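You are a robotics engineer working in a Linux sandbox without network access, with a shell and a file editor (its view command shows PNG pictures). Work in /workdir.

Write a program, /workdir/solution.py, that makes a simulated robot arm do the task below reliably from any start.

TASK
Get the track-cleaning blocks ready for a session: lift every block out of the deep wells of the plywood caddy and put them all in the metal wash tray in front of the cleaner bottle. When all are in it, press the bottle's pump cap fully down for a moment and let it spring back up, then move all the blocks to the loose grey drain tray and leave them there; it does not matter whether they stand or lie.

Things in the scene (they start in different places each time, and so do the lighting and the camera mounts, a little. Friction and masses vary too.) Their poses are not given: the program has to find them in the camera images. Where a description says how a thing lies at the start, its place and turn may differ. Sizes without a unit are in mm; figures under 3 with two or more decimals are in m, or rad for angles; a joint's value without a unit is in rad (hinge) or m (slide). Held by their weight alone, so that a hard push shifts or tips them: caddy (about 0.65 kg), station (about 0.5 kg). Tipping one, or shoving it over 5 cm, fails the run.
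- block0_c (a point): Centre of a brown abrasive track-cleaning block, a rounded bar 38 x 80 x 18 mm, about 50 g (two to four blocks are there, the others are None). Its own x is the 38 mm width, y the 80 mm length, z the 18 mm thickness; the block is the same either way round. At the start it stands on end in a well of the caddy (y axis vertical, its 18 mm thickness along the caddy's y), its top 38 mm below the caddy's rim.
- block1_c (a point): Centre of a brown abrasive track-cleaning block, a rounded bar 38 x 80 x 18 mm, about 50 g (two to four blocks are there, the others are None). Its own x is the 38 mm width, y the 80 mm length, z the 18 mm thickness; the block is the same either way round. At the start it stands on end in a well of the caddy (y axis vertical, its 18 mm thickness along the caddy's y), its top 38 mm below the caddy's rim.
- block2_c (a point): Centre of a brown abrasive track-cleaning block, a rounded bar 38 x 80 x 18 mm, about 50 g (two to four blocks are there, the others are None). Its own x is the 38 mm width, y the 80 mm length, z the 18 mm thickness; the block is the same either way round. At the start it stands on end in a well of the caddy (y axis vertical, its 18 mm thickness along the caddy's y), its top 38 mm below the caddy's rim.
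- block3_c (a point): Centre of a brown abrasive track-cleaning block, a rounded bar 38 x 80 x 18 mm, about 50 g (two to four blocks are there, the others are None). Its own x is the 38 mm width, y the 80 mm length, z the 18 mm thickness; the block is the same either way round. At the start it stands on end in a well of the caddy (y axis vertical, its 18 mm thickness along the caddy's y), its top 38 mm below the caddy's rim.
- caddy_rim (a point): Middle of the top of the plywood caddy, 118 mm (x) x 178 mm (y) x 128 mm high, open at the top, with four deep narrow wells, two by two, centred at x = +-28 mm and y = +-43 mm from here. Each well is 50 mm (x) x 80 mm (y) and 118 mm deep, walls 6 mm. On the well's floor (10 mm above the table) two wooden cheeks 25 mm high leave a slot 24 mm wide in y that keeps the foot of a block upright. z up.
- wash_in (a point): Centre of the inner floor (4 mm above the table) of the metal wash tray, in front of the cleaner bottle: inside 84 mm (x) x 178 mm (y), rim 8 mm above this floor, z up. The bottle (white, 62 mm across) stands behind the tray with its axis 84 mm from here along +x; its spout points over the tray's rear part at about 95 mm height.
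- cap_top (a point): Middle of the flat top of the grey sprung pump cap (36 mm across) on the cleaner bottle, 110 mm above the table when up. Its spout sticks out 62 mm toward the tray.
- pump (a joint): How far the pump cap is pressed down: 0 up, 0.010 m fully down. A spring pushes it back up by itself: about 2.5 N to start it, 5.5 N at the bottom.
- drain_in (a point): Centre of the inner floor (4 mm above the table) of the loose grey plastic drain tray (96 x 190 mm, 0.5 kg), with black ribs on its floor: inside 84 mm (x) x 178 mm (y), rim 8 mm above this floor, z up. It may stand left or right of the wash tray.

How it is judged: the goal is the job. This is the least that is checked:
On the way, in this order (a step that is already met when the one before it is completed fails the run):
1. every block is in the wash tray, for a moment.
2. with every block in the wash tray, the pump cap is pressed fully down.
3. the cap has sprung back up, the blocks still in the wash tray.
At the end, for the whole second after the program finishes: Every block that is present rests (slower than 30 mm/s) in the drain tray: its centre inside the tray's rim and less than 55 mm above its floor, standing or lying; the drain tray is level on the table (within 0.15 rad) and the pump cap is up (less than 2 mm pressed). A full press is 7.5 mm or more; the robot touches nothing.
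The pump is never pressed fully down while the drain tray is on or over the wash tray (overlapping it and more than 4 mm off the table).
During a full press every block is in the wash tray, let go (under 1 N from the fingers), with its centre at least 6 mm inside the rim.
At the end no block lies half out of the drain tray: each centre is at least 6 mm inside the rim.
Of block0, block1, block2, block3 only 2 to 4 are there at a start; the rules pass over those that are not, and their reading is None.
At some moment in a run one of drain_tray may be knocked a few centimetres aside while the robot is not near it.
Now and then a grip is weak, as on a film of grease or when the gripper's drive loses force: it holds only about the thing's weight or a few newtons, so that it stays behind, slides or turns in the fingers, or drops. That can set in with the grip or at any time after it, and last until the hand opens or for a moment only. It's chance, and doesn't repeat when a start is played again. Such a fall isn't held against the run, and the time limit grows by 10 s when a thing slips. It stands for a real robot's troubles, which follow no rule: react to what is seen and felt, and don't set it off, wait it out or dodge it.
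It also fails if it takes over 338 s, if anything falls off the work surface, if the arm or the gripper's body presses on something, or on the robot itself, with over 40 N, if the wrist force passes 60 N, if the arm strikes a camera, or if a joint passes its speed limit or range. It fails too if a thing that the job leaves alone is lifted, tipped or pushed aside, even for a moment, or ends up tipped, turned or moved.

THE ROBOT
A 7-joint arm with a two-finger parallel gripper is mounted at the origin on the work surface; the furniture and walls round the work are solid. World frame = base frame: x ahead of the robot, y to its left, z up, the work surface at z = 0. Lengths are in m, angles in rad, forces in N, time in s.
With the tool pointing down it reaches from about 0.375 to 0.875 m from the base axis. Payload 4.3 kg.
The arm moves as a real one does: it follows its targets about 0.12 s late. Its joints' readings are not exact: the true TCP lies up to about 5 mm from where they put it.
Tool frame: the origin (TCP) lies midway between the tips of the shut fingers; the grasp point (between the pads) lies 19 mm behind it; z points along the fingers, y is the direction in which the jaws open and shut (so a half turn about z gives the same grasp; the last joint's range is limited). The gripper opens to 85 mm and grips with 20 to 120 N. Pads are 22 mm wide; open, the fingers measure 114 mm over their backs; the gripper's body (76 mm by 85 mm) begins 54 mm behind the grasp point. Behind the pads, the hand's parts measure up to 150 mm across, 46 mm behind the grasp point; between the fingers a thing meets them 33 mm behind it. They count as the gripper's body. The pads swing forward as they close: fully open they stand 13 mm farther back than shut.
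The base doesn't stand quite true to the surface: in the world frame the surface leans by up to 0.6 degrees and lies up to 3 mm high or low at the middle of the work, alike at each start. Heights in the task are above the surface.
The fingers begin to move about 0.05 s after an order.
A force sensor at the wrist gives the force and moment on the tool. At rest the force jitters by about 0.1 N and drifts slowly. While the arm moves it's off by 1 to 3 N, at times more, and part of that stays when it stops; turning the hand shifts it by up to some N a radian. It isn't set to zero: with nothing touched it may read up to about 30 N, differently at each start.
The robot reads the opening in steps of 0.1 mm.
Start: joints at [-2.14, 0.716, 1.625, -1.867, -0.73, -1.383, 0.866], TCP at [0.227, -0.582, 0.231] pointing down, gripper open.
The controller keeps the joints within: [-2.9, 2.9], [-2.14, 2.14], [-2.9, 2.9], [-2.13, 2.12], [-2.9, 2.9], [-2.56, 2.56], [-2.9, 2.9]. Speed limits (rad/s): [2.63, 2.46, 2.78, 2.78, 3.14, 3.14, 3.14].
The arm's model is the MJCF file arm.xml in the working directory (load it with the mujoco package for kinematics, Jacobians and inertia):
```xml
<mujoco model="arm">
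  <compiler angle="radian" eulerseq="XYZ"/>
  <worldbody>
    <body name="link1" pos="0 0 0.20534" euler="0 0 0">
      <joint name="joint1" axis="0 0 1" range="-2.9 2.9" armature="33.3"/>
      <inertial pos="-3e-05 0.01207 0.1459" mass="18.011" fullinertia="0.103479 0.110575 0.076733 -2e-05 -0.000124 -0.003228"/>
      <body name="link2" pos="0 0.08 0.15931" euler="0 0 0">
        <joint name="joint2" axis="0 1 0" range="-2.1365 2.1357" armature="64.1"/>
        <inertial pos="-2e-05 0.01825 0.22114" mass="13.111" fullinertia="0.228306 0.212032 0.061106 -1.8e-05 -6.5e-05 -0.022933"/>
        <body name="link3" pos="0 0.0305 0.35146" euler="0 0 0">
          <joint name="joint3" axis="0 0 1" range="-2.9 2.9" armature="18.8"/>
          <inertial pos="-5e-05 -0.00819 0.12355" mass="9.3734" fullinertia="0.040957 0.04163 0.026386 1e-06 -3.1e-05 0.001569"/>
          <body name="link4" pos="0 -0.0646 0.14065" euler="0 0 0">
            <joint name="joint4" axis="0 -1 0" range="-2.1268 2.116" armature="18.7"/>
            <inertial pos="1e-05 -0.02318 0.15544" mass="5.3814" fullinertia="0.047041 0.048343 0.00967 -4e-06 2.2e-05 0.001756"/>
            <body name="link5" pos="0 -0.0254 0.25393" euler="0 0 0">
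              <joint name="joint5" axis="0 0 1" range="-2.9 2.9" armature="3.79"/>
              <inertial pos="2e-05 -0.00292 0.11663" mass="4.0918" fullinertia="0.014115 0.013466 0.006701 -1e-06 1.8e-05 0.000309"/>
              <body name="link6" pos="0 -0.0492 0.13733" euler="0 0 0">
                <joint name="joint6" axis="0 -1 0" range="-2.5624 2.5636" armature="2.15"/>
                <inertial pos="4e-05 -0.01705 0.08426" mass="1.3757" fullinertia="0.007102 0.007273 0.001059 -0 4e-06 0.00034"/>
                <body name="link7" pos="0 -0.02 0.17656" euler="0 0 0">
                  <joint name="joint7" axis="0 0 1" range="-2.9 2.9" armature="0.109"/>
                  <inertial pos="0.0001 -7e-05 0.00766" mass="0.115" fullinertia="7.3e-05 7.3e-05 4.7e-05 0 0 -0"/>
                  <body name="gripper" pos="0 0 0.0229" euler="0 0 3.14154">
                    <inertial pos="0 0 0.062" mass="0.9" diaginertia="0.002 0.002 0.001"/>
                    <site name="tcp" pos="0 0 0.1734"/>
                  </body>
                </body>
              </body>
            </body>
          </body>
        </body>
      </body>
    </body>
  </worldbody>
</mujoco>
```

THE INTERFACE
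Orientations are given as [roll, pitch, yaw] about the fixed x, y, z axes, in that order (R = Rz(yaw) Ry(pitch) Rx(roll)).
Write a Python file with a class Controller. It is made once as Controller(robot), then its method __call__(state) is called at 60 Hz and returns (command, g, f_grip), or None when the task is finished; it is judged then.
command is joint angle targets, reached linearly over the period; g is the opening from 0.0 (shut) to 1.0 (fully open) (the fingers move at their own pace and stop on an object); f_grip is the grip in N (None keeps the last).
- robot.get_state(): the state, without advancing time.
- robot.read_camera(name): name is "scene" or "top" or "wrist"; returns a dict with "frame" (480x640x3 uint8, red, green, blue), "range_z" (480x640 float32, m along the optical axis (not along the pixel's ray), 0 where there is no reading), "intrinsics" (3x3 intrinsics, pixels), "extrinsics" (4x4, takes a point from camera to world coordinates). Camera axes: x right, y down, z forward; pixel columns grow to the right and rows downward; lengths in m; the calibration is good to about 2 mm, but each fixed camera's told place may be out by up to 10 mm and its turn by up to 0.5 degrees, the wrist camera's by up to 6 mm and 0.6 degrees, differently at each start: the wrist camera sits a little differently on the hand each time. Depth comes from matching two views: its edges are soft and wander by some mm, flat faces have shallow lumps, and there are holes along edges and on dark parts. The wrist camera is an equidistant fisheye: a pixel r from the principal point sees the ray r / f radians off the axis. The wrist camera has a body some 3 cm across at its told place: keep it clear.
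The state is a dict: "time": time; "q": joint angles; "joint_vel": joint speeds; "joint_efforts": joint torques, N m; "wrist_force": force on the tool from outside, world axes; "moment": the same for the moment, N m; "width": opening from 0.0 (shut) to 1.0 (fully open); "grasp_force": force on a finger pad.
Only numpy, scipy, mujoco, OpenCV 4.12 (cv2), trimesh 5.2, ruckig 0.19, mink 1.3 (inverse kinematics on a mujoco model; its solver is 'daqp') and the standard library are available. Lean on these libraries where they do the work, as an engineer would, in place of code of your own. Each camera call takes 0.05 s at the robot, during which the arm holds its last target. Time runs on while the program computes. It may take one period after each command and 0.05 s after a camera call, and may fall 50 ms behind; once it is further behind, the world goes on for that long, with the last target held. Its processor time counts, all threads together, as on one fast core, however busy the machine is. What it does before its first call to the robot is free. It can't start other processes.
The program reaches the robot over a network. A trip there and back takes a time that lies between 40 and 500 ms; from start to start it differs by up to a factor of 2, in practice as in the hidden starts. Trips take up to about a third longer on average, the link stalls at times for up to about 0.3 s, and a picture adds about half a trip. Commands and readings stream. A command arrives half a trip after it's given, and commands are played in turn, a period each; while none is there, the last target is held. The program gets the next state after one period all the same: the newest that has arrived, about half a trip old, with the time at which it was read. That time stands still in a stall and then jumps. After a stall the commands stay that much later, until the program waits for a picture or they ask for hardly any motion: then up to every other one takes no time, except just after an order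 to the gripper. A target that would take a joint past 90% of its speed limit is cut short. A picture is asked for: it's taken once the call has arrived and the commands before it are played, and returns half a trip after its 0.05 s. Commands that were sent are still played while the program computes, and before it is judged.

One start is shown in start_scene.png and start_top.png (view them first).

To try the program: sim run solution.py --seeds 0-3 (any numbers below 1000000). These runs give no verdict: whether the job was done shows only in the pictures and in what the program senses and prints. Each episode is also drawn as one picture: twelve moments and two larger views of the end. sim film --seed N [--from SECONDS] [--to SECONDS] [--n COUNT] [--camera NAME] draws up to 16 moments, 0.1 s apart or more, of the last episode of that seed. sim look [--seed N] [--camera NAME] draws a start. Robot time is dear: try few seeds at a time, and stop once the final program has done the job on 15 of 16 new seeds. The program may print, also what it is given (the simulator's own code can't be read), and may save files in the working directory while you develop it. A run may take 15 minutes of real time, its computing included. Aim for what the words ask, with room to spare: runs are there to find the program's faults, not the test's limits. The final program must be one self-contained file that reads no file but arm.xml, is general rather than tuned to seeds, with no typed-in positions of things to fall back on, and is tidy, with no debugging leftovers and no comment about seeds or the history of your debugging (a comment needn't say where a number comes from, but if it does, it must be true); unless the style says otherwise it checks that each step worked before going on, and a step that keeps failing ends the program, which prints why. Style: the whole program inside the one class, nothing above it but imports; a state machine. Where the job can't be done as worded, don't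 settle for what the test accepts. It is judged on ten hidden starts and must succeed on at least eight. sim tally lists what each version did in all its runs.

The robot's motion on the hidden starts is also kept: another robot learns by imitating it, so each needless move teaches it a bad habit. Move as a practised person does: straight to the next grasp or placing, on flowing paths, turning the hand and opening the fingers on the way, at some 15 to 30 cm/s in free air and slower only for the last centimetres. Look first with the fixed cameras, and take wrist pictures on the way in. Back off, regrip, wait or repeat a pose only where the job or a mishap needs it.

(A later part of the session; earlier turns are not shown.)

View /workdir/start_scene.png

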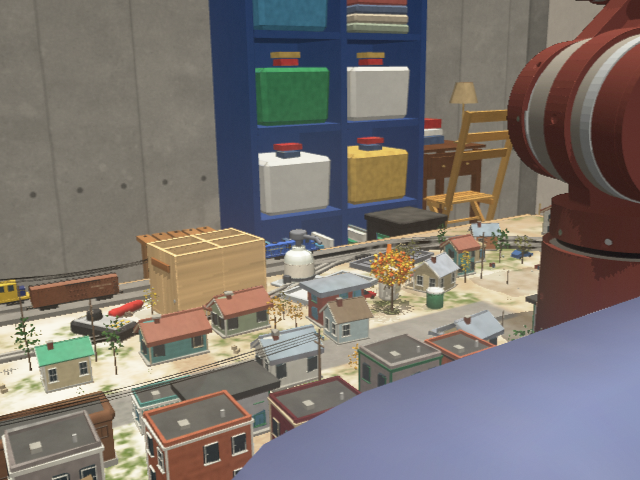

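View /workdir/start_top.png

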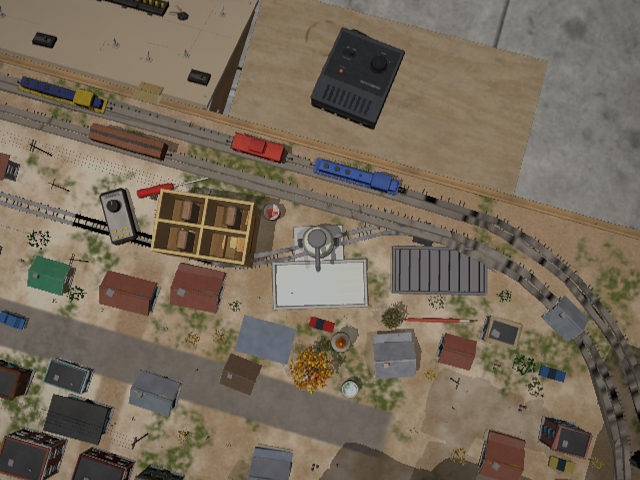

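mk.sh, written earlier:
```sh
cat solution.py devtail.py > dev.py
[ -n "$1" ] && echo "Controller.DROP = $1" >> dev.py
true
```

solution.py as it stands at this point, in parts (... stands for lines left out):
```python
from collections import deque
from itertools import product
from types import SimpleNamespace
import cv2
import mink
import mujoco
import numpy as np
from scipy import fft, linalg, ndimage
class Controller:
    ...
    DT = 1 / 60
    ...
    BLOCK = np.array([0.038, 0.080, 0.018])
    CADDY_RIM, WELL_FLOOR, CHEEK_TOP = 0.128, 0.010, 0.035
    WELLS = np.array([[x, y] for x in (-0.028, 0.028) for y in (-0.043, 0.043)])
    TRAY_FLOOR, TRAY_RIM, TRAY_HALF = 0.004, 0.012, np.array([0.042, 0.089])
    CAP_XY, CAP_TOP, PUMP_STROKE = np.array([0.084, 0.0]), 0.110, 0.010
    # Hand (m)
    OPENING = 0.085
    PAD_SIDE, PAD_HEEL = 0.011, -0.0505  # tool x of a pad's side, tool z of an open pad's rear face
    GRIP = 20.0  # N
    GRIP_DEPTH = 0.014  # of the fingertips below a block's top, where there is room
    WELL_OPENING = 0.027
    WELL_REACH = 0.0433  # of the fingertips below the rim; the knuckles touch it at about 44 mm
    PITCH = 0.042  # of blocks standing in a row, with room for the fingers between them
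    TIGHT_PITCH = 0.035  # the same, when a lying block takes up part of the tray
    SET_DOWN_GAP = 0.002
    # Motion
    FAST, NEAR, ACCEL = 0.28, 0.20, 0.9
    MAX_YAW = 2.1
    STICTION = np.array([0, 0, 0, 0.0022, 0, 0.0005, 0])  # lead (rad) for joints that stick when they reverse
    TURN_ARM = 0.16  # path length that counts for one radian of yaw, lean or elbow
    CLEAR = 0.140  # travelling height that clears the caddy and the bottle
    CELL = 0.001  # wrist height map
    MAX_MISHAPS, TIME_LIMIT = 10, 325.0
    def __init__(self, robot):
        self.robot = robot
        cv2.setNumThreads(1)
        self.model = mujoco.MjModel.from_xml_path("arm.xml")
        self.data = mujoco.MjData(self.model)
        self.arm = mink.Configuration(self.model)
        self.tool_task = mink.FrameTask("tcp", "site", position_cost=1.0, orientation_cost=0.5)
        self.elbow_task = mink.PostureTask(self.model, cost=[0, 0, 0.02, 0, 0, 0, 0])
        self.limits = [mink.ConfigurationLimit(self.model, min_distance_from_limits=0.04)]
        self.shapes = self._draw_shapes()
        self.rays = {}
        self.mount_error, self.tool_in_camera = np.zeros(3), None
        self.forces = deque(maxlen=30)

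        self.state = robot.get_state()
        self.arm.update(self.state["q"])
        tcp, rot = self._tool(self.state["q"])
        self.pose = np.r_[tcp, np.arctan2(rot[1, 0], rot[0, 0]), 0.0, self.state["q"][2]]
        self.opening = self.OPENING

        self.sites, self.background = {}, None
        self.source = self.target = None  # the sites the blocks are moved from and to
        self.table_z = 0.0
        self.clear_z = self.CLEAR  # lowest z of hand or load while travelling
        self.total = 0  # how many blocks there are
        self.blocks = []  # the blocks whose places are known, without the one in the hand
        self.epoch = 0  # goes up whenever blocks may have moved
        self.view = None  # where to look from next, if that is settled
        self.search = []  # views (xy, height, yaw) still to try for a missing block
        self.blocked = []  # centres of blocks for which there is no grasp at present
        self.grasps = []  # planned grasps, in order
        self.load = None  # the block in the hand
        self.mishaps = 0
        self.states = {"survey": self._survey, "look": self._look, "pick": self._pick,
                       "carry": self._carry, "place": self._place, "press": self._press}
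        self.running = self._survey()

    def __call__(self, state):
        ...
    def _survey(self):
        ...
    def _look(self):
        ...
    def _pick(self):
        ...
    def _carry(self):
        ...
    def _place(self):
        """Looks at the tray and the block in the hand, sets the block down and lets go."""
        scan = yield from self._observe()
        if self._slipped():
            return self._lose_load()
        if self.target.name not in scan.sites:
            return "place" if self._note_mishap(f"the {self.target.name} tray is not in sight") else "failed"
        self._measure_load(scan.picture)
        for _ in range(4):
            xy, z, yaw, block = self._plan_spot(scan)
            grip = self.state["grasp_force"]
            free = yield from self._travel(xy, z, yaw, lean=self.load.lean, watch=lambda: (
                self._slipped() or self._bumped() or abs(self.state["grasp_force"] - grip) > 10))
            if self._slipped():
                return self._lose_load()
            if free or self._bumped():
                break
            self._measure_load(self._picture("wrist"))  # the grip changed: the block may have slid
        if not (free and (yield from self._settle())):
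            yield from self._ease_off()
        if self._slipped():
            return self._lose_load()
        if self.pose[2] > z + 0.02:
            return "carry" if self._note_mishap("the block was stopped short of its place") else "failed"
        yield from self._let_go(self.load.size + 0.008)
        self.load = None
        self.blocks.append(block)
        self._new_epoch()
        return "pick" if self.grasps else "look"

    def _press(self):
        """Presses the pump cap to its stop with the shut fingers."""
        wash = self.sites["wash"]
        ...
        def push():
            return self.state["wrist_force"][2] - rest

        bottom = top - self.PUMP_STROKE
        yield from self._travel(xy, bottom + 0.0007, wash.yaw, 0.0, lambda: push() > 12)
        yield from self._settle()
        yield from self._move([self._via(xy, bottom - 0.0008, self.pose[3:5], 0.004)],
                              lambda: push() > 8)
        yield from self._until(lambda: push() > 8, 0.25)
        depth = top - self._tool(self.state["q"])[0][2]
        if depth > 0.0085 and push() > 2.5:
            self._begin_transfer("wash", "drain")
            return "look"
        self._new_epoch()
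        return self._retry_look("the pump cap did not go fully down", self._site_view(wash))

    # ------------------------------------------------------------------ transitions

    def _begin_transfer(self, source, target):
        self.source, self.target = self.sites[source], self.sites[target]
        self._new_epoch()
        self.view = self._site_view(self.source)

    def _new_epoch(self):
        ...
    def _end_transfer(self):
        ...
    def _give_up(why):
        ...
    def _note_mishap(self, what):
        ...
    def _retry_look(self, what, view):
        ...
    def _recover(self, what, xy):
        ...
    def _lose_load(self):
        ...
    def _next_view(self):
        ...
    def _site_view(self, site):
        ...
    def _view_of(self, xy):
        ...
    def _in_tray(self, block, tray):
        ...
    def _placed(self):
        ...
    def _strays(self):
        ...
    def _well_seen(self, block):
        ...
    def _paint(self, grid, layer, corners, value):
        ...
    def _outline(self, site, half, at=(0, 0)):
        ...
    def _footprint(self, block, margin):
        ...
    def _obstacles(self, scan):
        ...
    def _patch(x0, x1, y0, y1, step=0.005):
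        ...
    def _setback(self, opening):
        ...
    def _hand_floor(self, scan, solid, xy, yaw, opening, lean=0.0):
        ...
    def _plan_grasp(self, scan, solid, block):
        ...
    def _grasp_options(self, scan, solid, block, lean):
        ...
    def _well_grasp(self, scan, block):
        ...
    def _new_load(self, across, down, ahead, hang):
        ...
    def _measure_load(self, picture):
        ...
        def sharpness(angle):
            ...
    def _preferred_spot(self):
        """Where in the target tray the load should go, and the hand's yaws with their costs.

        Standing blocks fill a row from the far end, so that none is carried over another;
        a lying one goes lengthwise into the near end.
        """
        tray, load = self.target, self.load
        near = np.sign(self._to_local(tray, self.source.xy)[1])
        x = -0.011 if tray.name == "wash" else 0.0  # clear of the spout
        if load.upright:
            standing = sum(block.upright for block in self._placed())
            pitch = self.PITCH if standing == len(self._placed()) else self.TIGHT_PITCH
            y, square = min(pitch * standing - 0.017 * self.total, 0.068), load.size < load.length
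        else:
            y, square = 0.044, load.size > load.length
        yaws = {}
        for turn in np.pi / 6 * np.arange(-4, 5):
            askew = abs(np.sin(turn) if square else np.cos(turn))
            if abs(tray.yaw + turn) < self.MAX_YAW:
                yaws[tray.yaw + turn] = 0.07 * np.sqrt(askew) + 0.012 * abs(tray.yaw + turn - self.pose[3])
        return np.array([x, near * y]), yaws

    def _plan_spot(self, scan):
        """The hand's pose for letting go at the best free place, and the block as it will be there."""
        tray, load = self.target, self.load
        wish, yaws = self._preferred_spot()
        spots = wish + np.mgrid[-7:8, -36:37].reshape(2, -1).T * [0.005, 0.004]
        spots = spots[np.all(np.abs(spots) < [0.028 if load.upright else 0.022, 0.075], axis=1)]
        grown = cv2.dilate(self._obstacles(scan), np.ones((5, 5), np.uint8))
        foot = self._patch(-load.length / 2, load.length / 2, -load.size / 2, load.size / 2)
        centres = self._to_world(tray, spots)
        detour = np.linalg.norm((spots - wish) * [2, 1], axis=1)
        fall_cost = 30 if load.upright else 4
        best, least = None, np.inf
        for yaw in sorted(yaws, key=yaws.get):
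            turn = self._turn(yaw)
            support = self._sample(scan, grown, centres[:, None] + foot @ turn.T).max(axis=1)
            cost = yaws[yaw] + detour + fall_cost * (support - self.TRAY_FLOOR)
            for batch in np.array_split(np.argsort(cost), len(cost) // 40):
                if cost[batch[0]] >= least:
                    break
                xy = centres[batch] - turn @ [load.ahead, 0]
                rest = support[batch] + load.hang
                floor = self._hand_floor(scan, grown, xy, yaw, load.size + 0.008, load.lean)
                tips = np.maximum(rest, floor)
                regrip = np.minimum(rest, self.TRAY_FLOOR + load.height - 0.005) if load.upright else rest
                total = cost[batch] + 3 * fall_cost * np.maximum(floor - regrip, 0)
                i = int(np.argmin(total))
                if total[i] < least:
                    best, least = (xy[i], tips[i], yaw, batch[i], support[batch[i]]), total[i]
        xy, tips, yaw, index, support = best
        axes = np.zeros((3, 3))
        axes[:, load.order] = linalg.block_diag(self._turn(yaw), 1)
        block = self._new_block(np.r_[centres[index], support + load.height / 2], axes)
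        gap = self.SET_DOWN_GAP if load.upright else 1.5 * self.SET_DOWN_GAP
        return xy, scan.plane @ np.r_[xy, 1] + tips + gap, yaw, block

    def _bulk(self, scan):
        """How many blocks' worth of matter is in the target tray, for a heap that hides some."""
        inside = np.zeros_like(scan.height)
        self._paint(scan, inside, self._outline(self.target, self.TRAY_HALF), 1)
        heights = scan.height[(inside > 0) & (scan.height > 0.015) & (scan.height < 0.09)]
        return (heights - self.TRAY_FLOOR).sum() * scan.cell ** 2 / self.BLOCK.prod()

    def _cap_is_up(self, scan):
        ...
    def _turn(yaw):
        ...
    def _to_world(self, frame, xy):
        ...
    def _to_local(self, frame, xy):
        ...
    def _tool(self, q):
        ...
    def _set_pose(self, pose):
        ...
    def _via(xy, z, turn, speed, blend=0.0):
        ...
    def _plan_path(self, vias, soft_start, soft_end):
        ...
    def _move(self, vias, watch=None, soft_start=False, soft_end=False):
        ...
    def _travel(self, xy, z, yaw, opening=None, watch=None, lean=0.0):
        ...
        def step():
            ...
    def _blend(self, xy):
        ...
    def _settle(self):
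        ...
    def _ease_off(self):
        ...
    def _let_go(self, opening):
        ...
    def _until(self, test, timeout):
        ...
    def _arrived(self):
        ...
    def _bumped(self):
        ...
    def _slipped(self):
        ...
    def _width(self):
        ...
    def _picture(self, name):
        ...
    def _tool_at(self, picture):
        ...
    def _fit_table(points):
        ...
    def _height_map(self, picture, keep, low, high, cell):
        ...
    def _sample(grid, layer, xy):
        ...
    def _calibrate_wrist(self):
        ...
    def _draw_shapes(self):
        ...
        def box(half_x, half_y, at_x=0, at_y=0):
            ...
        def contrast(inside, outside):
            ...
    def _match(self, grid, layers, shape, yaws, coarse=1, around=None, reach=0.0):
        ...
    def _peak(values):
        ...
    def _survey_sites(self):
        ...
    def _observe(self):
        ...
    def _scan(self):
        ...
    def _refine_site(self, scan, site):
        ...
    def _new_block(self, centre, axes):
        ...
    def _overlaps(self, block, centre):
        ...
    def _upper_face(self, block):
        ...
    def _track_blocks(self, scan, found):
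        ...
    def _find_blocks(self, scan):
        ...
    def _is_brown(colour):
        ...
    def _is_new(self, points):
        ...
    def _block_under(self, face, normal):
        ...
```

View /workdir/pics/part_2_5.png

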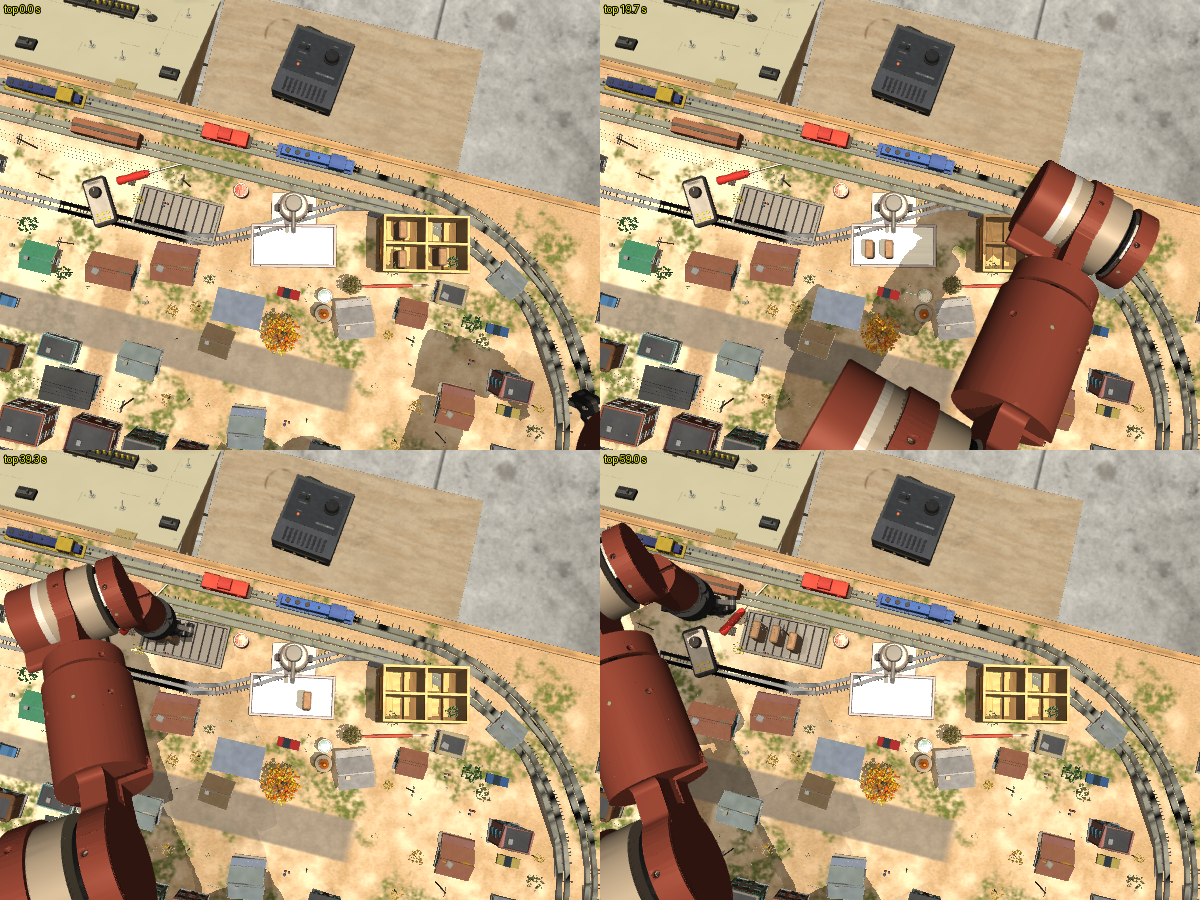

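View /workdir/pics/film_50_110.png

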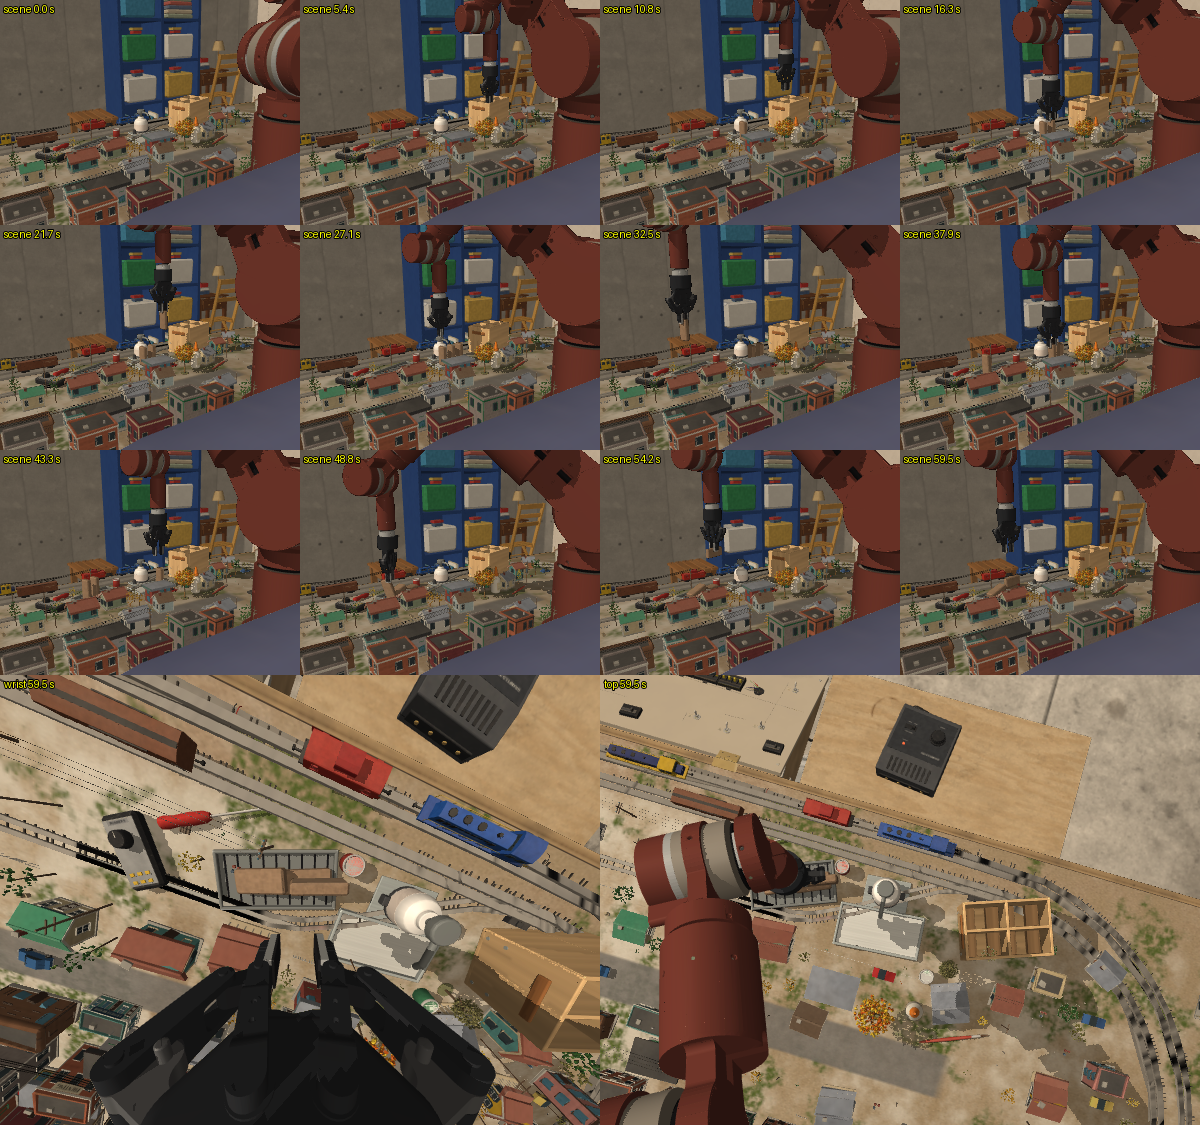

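```bash
cd /workdir && sim film --seed 110 --from 43 --to 58 --n 16 --camera wrist
```

```text
picture: /workdir/pics/part_3_110.png
```

View /workdir/pics/part_3_110.png

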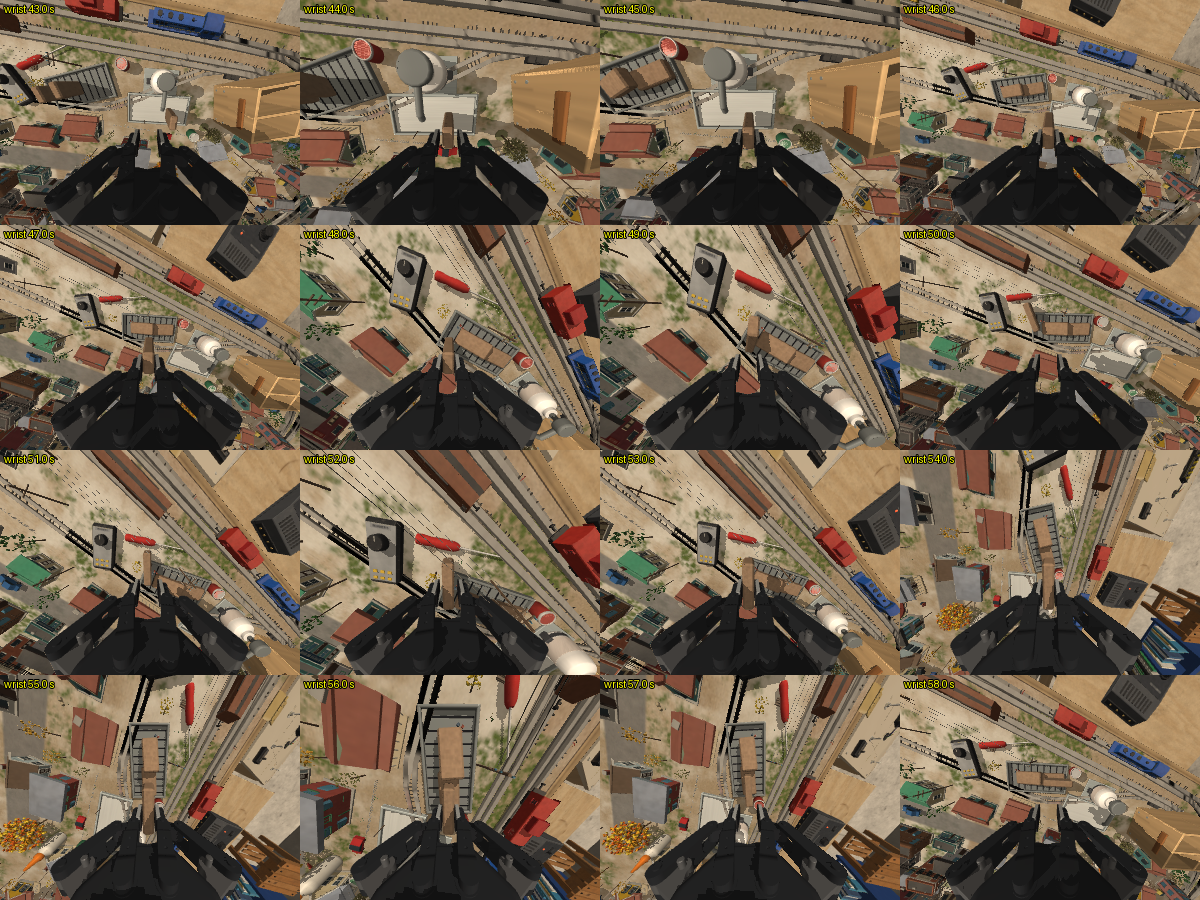

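```bash
cd /workdir && sim film --seed 110 --from 47.9 --to 49.4 --n 9 --camera wrist; sim film --seed 110 --from 47.9 --to 49.4 --n 4 --camera scene
```

```text
picture: /workdir/pics/part_4_110.png
picture: /workdir/pics/part_5_110.png
```

View /workdir/pics/part_4_110.png

View /workdir/pics/part_5_110.png

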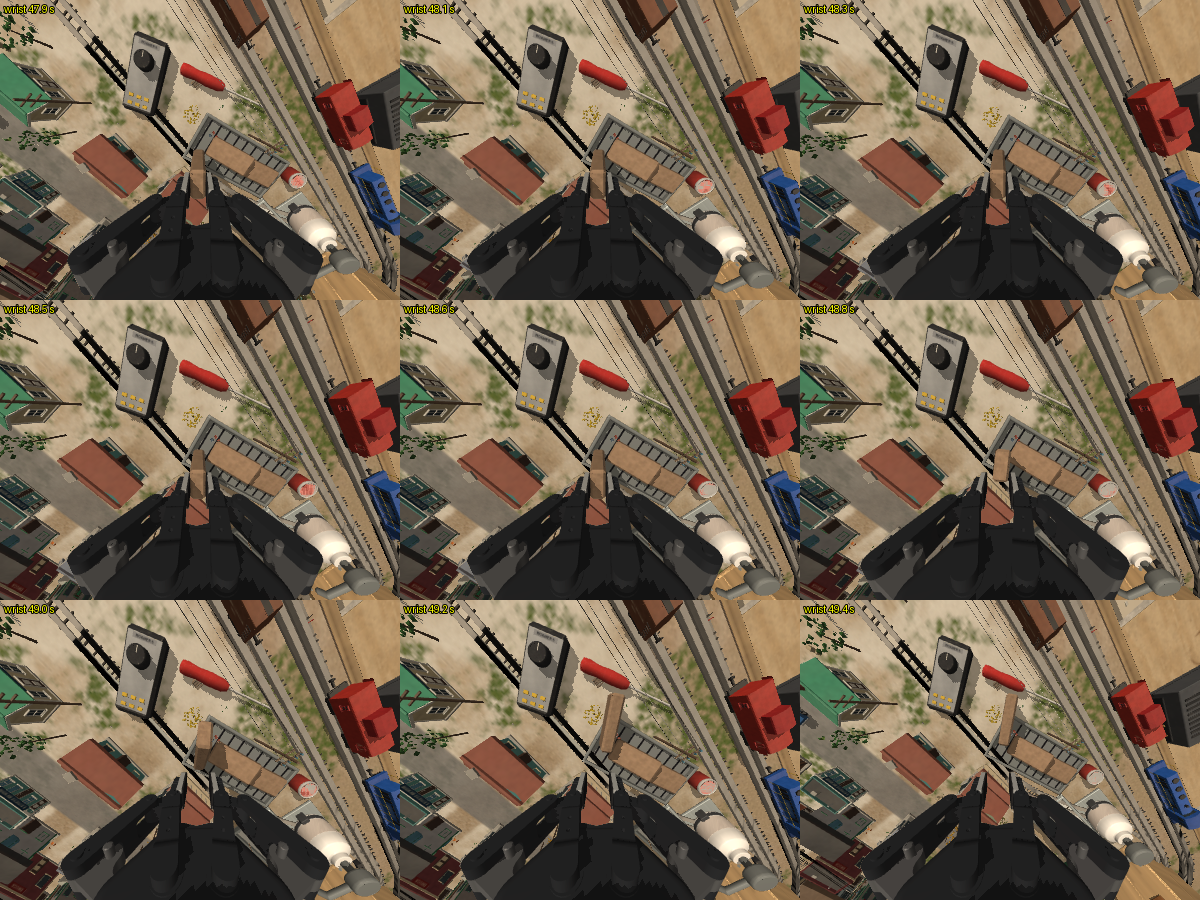

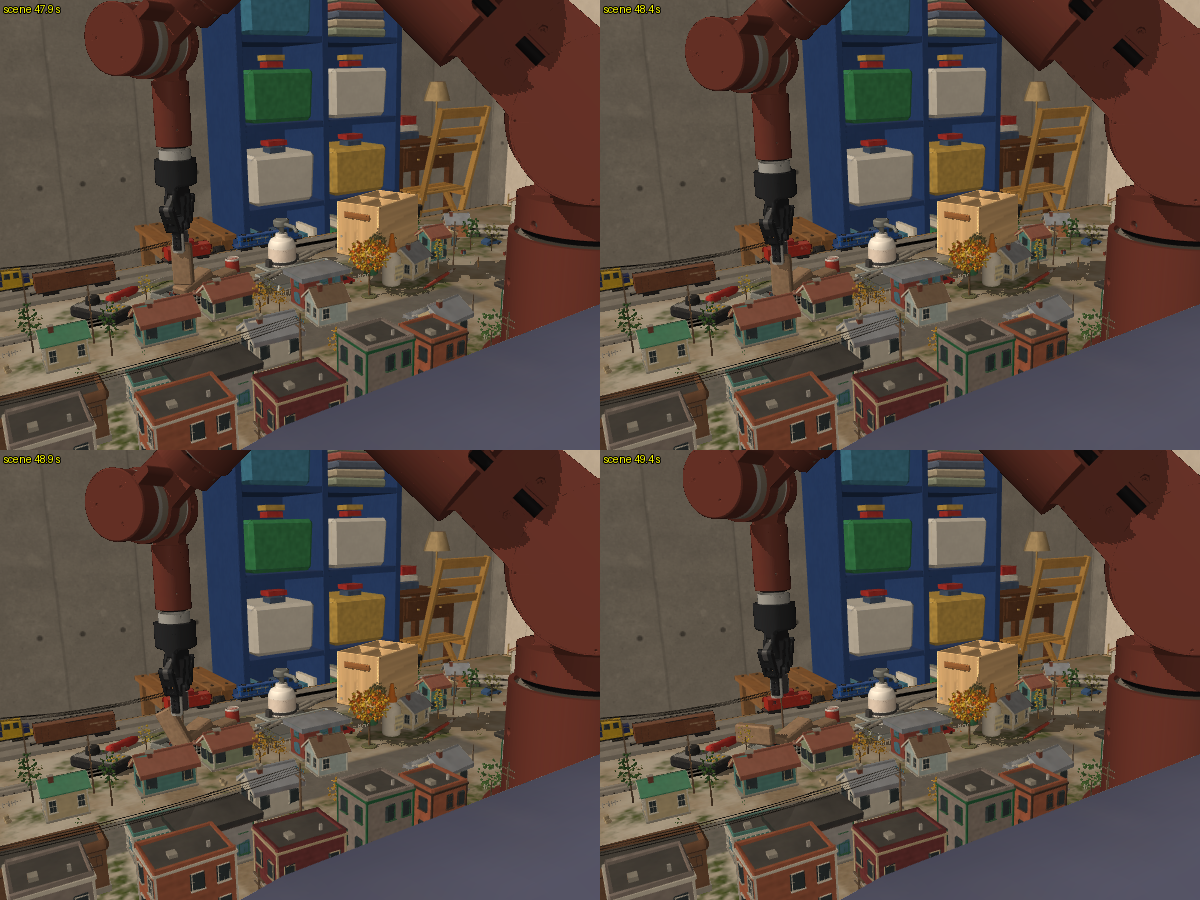

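```bash
cd /workdir && cp solution.py v16.py && python - <<'E'
s=open('solution.py').read()
def rep(a,b):
    global s
    assert s.count(a)==1,a
    s=s.replace(a,b)
rep('''        x = -0.011 if tray.name == "wash" else 0.0  # clear of the spout
''','')
rep('''        return np.array([x, near * y]), yaws''','''        return np.array([self.ROW_X, near * y]), yaws''')
rep('''    PITCH = 0.042  #''','''    ROW_X = -0.011  # of the row in a tray: clear of the spout, and with room beside it if it topples
    PITCH = 0.042  #''')
rep('''        spots = wish + np.mgrid[-7:8, -36:37].reshape(2, -1).T * [0.005, 0.004]
        spots = spots[np.all(np.abs(spots) < [0.028 if load.upright else 0.022, 0.075], axis=1)]
''','''        spots = wish + np.mgrid[-10:11, -36:37].reshape(2, -1).T * 0.004
        spots = spots[np.all(np.abs(spots) < [0.030 if load.upright else 0.022, 0.077], axis=1)]
''')
rep('''            support = self._sample(scan, grown, centres[:, None] + foot @ turn.T).max(axis=1)
            cost = yaws[yaw] + detour + fall_cost * (support - self.TRAY_FLOOR)
''','''            under = self._sample(scan, grown, centres[:, None] + foot @ turn.T)
            support = under.max(axis=1)
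            cost = yaws[yaw] + detour + fall_cost * (support - self.TRAY_FLOOR)
            if load.upright:
                cost += fall_cost * self._spill(centres, foot @ turn.T, under)
''')
rep('''    def _bulk(self, scan):''','''    def _spill(self, centres, foot, under):
        """How far from the middle of the target tray a block would topple off uneven ground."""
        bearing = under > under.max(axis=1, keepdims=True) - 0.002
        pivot = bearing @ foot / bearing.sum(axis=1, keepdims=True)
        fall = -0.05 * pivot / np.maximum(np.linalg.norm(pivot, axis=1, keepdims=True), 0.001)
        beyond = np.abs(self._to_local(self.target, centres + fall)) - (self.TRAY_HALF - 0.03)
        return ~bearing.all(axis=1) * np.linalg.norm(np.maximum(beyond, 0), axis=1)

    def _bulk(self, scan):''')
rep('''"""How far from the middle of the target tray a block would topple off uneven ground."""''','''"""How far beyond the target tray's middle part a block would topple off uneven ground."""''')
open('solution.py','w').write(s)
E
cat mk.sh rp.py; sh mk.sh; sim run dev.py --seeds 110
```

```text
cat solution.py devtail.py > dev.py
[ -n "$1" ] && echo "Controller.DROP = $1" >> dev.py
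true
from u import *
import solution,sys
class R:
    def get_state(s): return dict(q=s.q,time=0)
    def read_camera(s,n): return s.c
def recs(id):
    f=open('data/run_%s.pkl'%id,'rb')
    while True:
        try: yield pickle.load(f)
        except Exception: return
def log(id): return np.vstack([v for k,v in recs(id) if k=='log' and len(v)])
def load(id):
    r=R();C=None;bg=None
    for k,v in recs(id):
        if k=='q': r.q=v;C=solution.Controller(r)
        if k=='shot':
            r.c=v[2];t=v[1]
            if C.tool_in_camera is None: C._calibrate_wrist()
        if k=='snap':
            d=v
            if d['bg'] is not None: C.background=d['bg']
            for k in('pose','load','blocks','epoch','total','table_z','sites'):
                if k in d: setattr(C,k,d[k])
            C.target,C.source=C.sites[d['tn']],C.sites[d['sn']]
            sc=C._scan();sc.blocks=C._find_blocks(sc);sc.raw=r.c
            yield t,C,sc
def pic(C,sc,hi=.1):
    im=jet(sc.height,-.005,hi)
    signs=np.array(np.meshgrid(*[(-1,1)]*3)).reshape(3,-1).T
    for b in sc.blocks:
        c=b.centre+(signs*C.BLOCK/2)@b.axes.T;p=((c[:,:2]-sc.low)/sc.cell)[:,::-1]
        cv2.polylines(im,[cv2.convexHull(np.int32(np.rint(p)))],True,(255,255,255),1)
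    return np.vstack([sc.picture.colour[...,::-1],cv2.resize(im[::-1,::-1],(640,468))])
if __name__=='__main__':
    ts=[float(x) for x in sys.argv[2:]];ims=[]
    for t,C,sc in load(sys.argv[1]):
        if any(abs(t-x)<.6 for x in ts):
            im=pic(C,sc);cv2.putText(im,'%.1f'%t,(5,20),0,.7,(0,0,255),2);ims.append(im)
    while len(ims)%3: ims.append(0*ims[0])
    cv2.imwrite('a.png',np.vstack([np.hstack(ims[i:i+3]) for i in range(0,len(ims),3)]))
seed 110: ran (51.13 s, 0.2 s of it while the program computed)
  peaks (forces smoothed over 0.04 s; joint_speed as a share of its limit): {'wrist_N': 18.14, 'joint_speed': 0.39}
  printed:
    id 64801
       0.0 look  2.8s [caddy 0.72 d[15.  3.] -0.01] 0/3 c(-29,43,t90) c(-28,-42,t90) c(26,-42,t90) -> pick
       2.8 pick  2.1s Fz+4 Fxy3 w18.7 gf0 err[0.1 0.3 0.2]  hang74.8 op27 yaw0.08 lean0.00
       4.9 carry 2.1s Fz+1 Fxy3 w17.1 gf23 err[ -3.2 -14.1   3.3] 
       7.0 place 1.9s Fz+2 Fxy3 w22.9 gf0 err[0.2 0.3 0.2] [wash 0.62 d[-1. -1.] -0.01] 0/3 c(-28,-42,t90~) c(26,-42,t90~) hang74.5 ahead-1.8 lean0.00 spot[-11.  51.] gap2.0 yaw0.00
       9.0 pick  3.3s Fz+4 Fxy3 w17.5 gf6 err[-0.5 -0.2 -0.3]  hang75.2 op27 yaw0.08 lean0.00
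      12.2 carry 2.3s Fz+0 Fxy3 w17.1 gf23 err[  3.5 -30.6   2.5] 
      14.5 place 2.0s Fz+1 Fxy4 w22.9 gf0 err[ 0.  -0.9  0.3] [wash 0.57 d[0. 1.] 0.00] 1/3 w(-9,51,t84) c(-28,-42,t90?) hang74.4 ahead0.4 lean0.00 spot[-11.   9.] gap2.1 yaw0.00
      16.6 pick  3.1s Fz+3 Fxy3 w18.7 gf0 err[-0.1 -0.3  0.3]  hang75.1 op27 yaw0.08 lean0.00
      19.7 carry 2.1s Fz+2 Fxy3 w17.1 gf23 err[ -2.3 -16.    1.2] 
      21.8 place 1.9s Fz+1 Fxy3 w22.9 gf0 err[0.  0.  0.2] [wash 0.47 d[-0.  1.] 0.00] 2/3 w(-9,7,t84) w(-9,51,t84) hang75.0 ahead-0.5 lean0.00 spot[-11. -33.] gap2.1 yaw0.00
    24.6 s: all 3 blocks are in the wash tray
      23.7 look  0.8s [wash 0.47 d[-0. -0.] -0.00] 3/3 w(-8,-33,t84) w(-9,8,t84) w(-9,50,t84) -> press
      24.6 press 2.4s Fz+7 Fxy4 w0.0 gf4 err[ 0.1  0.3 -0.3] 
      26.9 look  1.3s [wash 0.50 d[ 0. -0.] 0.00] 0/3 w(-8,-32,t84) w(-9,9,t84) w(-9,52,t84) -> pick
      28.2 pick  2.1s Fz+5 Fxy4 w18.4 gf0 err[0.1 0.5 0.3]  hang65.9 op28 yaw-0.18 lean0.00
      30.3 carry 1.9s Fz+0 Fxy4 w17.3 gf22 err[-10.7 -32.8   2.7] 
      32.2 place 2.1s Fz+1 Fxy2 w22.0 gf0 err[ 0.  -0.3  0.1] [drain 0.57 d[ 0. -1.] -0.00] 0/3 w(-8,-32,t84~) w(-9,9,t84~) hang66.0 ahead-1.3 lean0.00 spot[-11.  51.] gap2.0 yaw0.00
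      34.3 pick  3.2s Fz+1 Fxy4 w18.4 gf0 err[ 0.2 -0.6  0.3]  hang65.9 op28 yaw-0.18 lean0.00
      37.4 carry 1.9s Fz+5 Fxy4 w17.3 gf21 err[ -4.9 -10.1   2.2] 
      39.4 place 1.9s Fz+2 Fxy3 w22.1 gf0 err[-0.1  0.7  0.2] [drain 0.56 d[0. 0.] -0.00] 1/3 d(-10,50,t84) w(-8,-32,t84~) hang66.0 ahead-1.3 lean0.00 spot[-11.   9.] gap2.1 yaw0.00
      41.3 pick  3.1s Fz+3 Fxy3 w18.4 gf0 err[ 0.  -0.6  0.4]  hang65.9 op28 yaw-0.18 lean0.00
      44.4 carry 1.9s Fz+2 Fxy3 w17.3 gf21 err[ -5.4 -10.6   2.4] 
      46.3 place 2.2s Fz+2 Fxy4 w22.1 gf0 err[0.3 0.1 0.3] [drain 0.28 d[  5. -25.] -0.00] 2/3 d(-10,20,t45 L) d(-11,-50,t22 L) hang66.1 ahead-2.4 lean0.00 spot[-11.  75.] gap2.1 yaw0.00
    49.6 s: all 3 blocks are in the drain tray
      48.6 look  1.0s [drain 0.50 d[-0. -0.] 0.00] 3/3 d(-8,76,t84) d(-10,20,t45 L) d(-11,-51,t22 L) -> done
seed 110 drawn, picture: /workdir/pics/film_51_110.png
1 run
```

```bash
cd /workdir && cat > t.py <<'E'
from rp import *
import time
for t,C,sc in load('64801'):
    if abs(t-46.3)<.4:
        tr=C.target; base=C._obstacles(sc); ims=[]
        cases={'asis':[], 'end':[([.019,.03],[-.011,.058],.022)],
          'centre':[([.028,.075],[0,0],.022)], 'full':[([.028,.086],[0,0],.022)],'full2':[([.030,.070],[0,.015],.04)]}
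        for n,ps in cases.items():
            o=base.copy()
            for h,at,z in ps:
                m=np.zeros_like(o); C._paint(sc,m,C._outline(tr,h,at),z); o=np.maximum(o,m)
            C._obstacles=lambda s,o=o:o.copy()
            t0=time.process_time(); xy,z,yaw,b=C._plan_spot(sc)
            print(n,(C._to_local(tr,b.centre[:2])*1e3).round(),round(yaw-tr.yaw,2),'bottom',round(b.bottom*1e3),'%.0f ms'%((time.process_time()-t0)*1e3))
            im=jet(o,-.005,.06)
            p=((C._footprint(b,0)-sc.low)/sc.cell)[:,::-1]
            cv2.polylines(im,[cv2.convexHull(np.int32(np.rint(p)))],True,(255,255,255),1)
            c=np.int32((tr.xy-sc.low)/sc.cell)
            ims.append(cv2.resize(im[c[0]-80:c[0]+80,c[1]-120:c[1]+120][::-1,::-1],None,fx=2,fy=2))
        ims.append(cv2.resize(sc.picture.colour[100:340,140:500,::-1],ims[0].shape[1::-1]))
        cv2.imwrite('a.png',np.vstack([np.hstack(ims[:3]),np.hstack(ims[3:])]))
E
python t.py
```

View /workdir/a.png

```text
asis [-11.  75.] 0.0 bottom 4 31 ms
end [21. 51.] 1.57 bottom 4 35 ms
centre [-11.  67.] 0.0 bottom 23 24 ms
full [-11.  71.] 0.0 bottom 22 27 ms
full2 [-11.  51.] 0.0 bottom 40 31 ms
```

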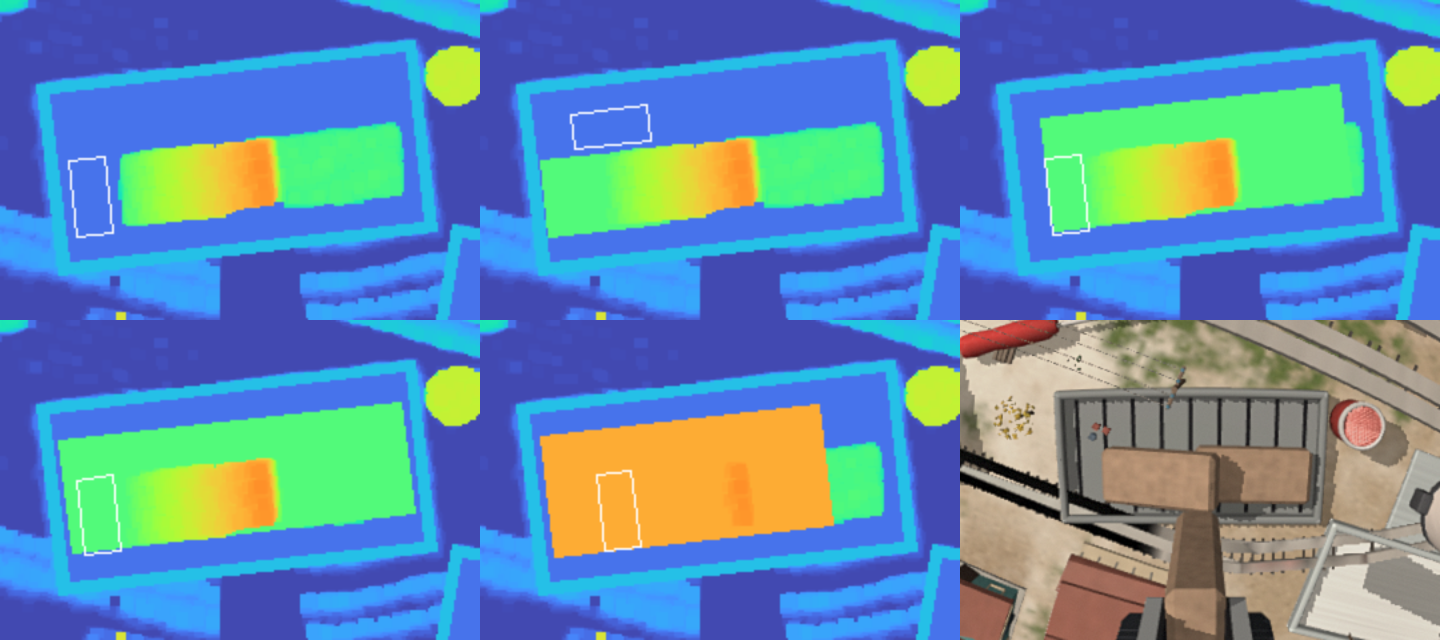

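```bash
cd /workdir && python - <<'E'
s=open('solution.py').read()
def rep(a,b):
    global s
    assert s.count(a)==1,a
    s=s.replace(a,b)
rep('''        """How far beyond the target tray's middle part a block would topple off uneven ground."""
        bearing = under > under.max(axis=1, keepdims=True) - 0.002
''','''        """How far a block stood at each place would end up from being well inside the target tray.

        Off uneven ground it topples away from what bears it; on level ground it may stand too high.
        """
        support = under.max(axis=1)
        bearing = under > support[:, None] - 0.002
''')
rep('''        return ~bearing.all(axis=1) * np.linalg.norm(np.maximum(beyond, 0), axis=1)
''','''        return np.where(np.linalg.norm(pivot, axis=1) < 0.004, 2 * (support - self.TRAY_FLOOR),
                        np.linalg.norm(np.maximum(beyond, 0), axis=1))
''')
rep('''        self._new_epoch()
        return "pick" if self.grasps else "look"
''','''        self._new_epoch()
        self.set_downs += 1
        if self.set_downs > self.total and not self._note_mishap("a block had to be put in again"):
            return "failed"
        return "pick" if self.grasps else "look"
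''')
rep('''        self.source, self.target = self.sites[source], self.sites[target]
''','''        self.source, self.target = self.sites[source], self.sites[target]
        self.set_downs = 0
''')
rep('''        self.mishaps = 0
''','''        self.set_downs = 0  # in the target tray
        self.mishaps = 0
''')
open('solution.py','w').write(s)
E
python t.py
```

View /workdir/a.png

```text
asis [-11.  75.] 0.0 bottom 4 38 ms
end [21. 51.] 1.57 bottom 4 47 ms
centre [-7.  7.] 0.0 bottom 41 38 ms
full [-7.  7.] 0.0 bottom 41 40 ms
full2 [-7.  3.] 0.0 bottom 43 39 ms
```

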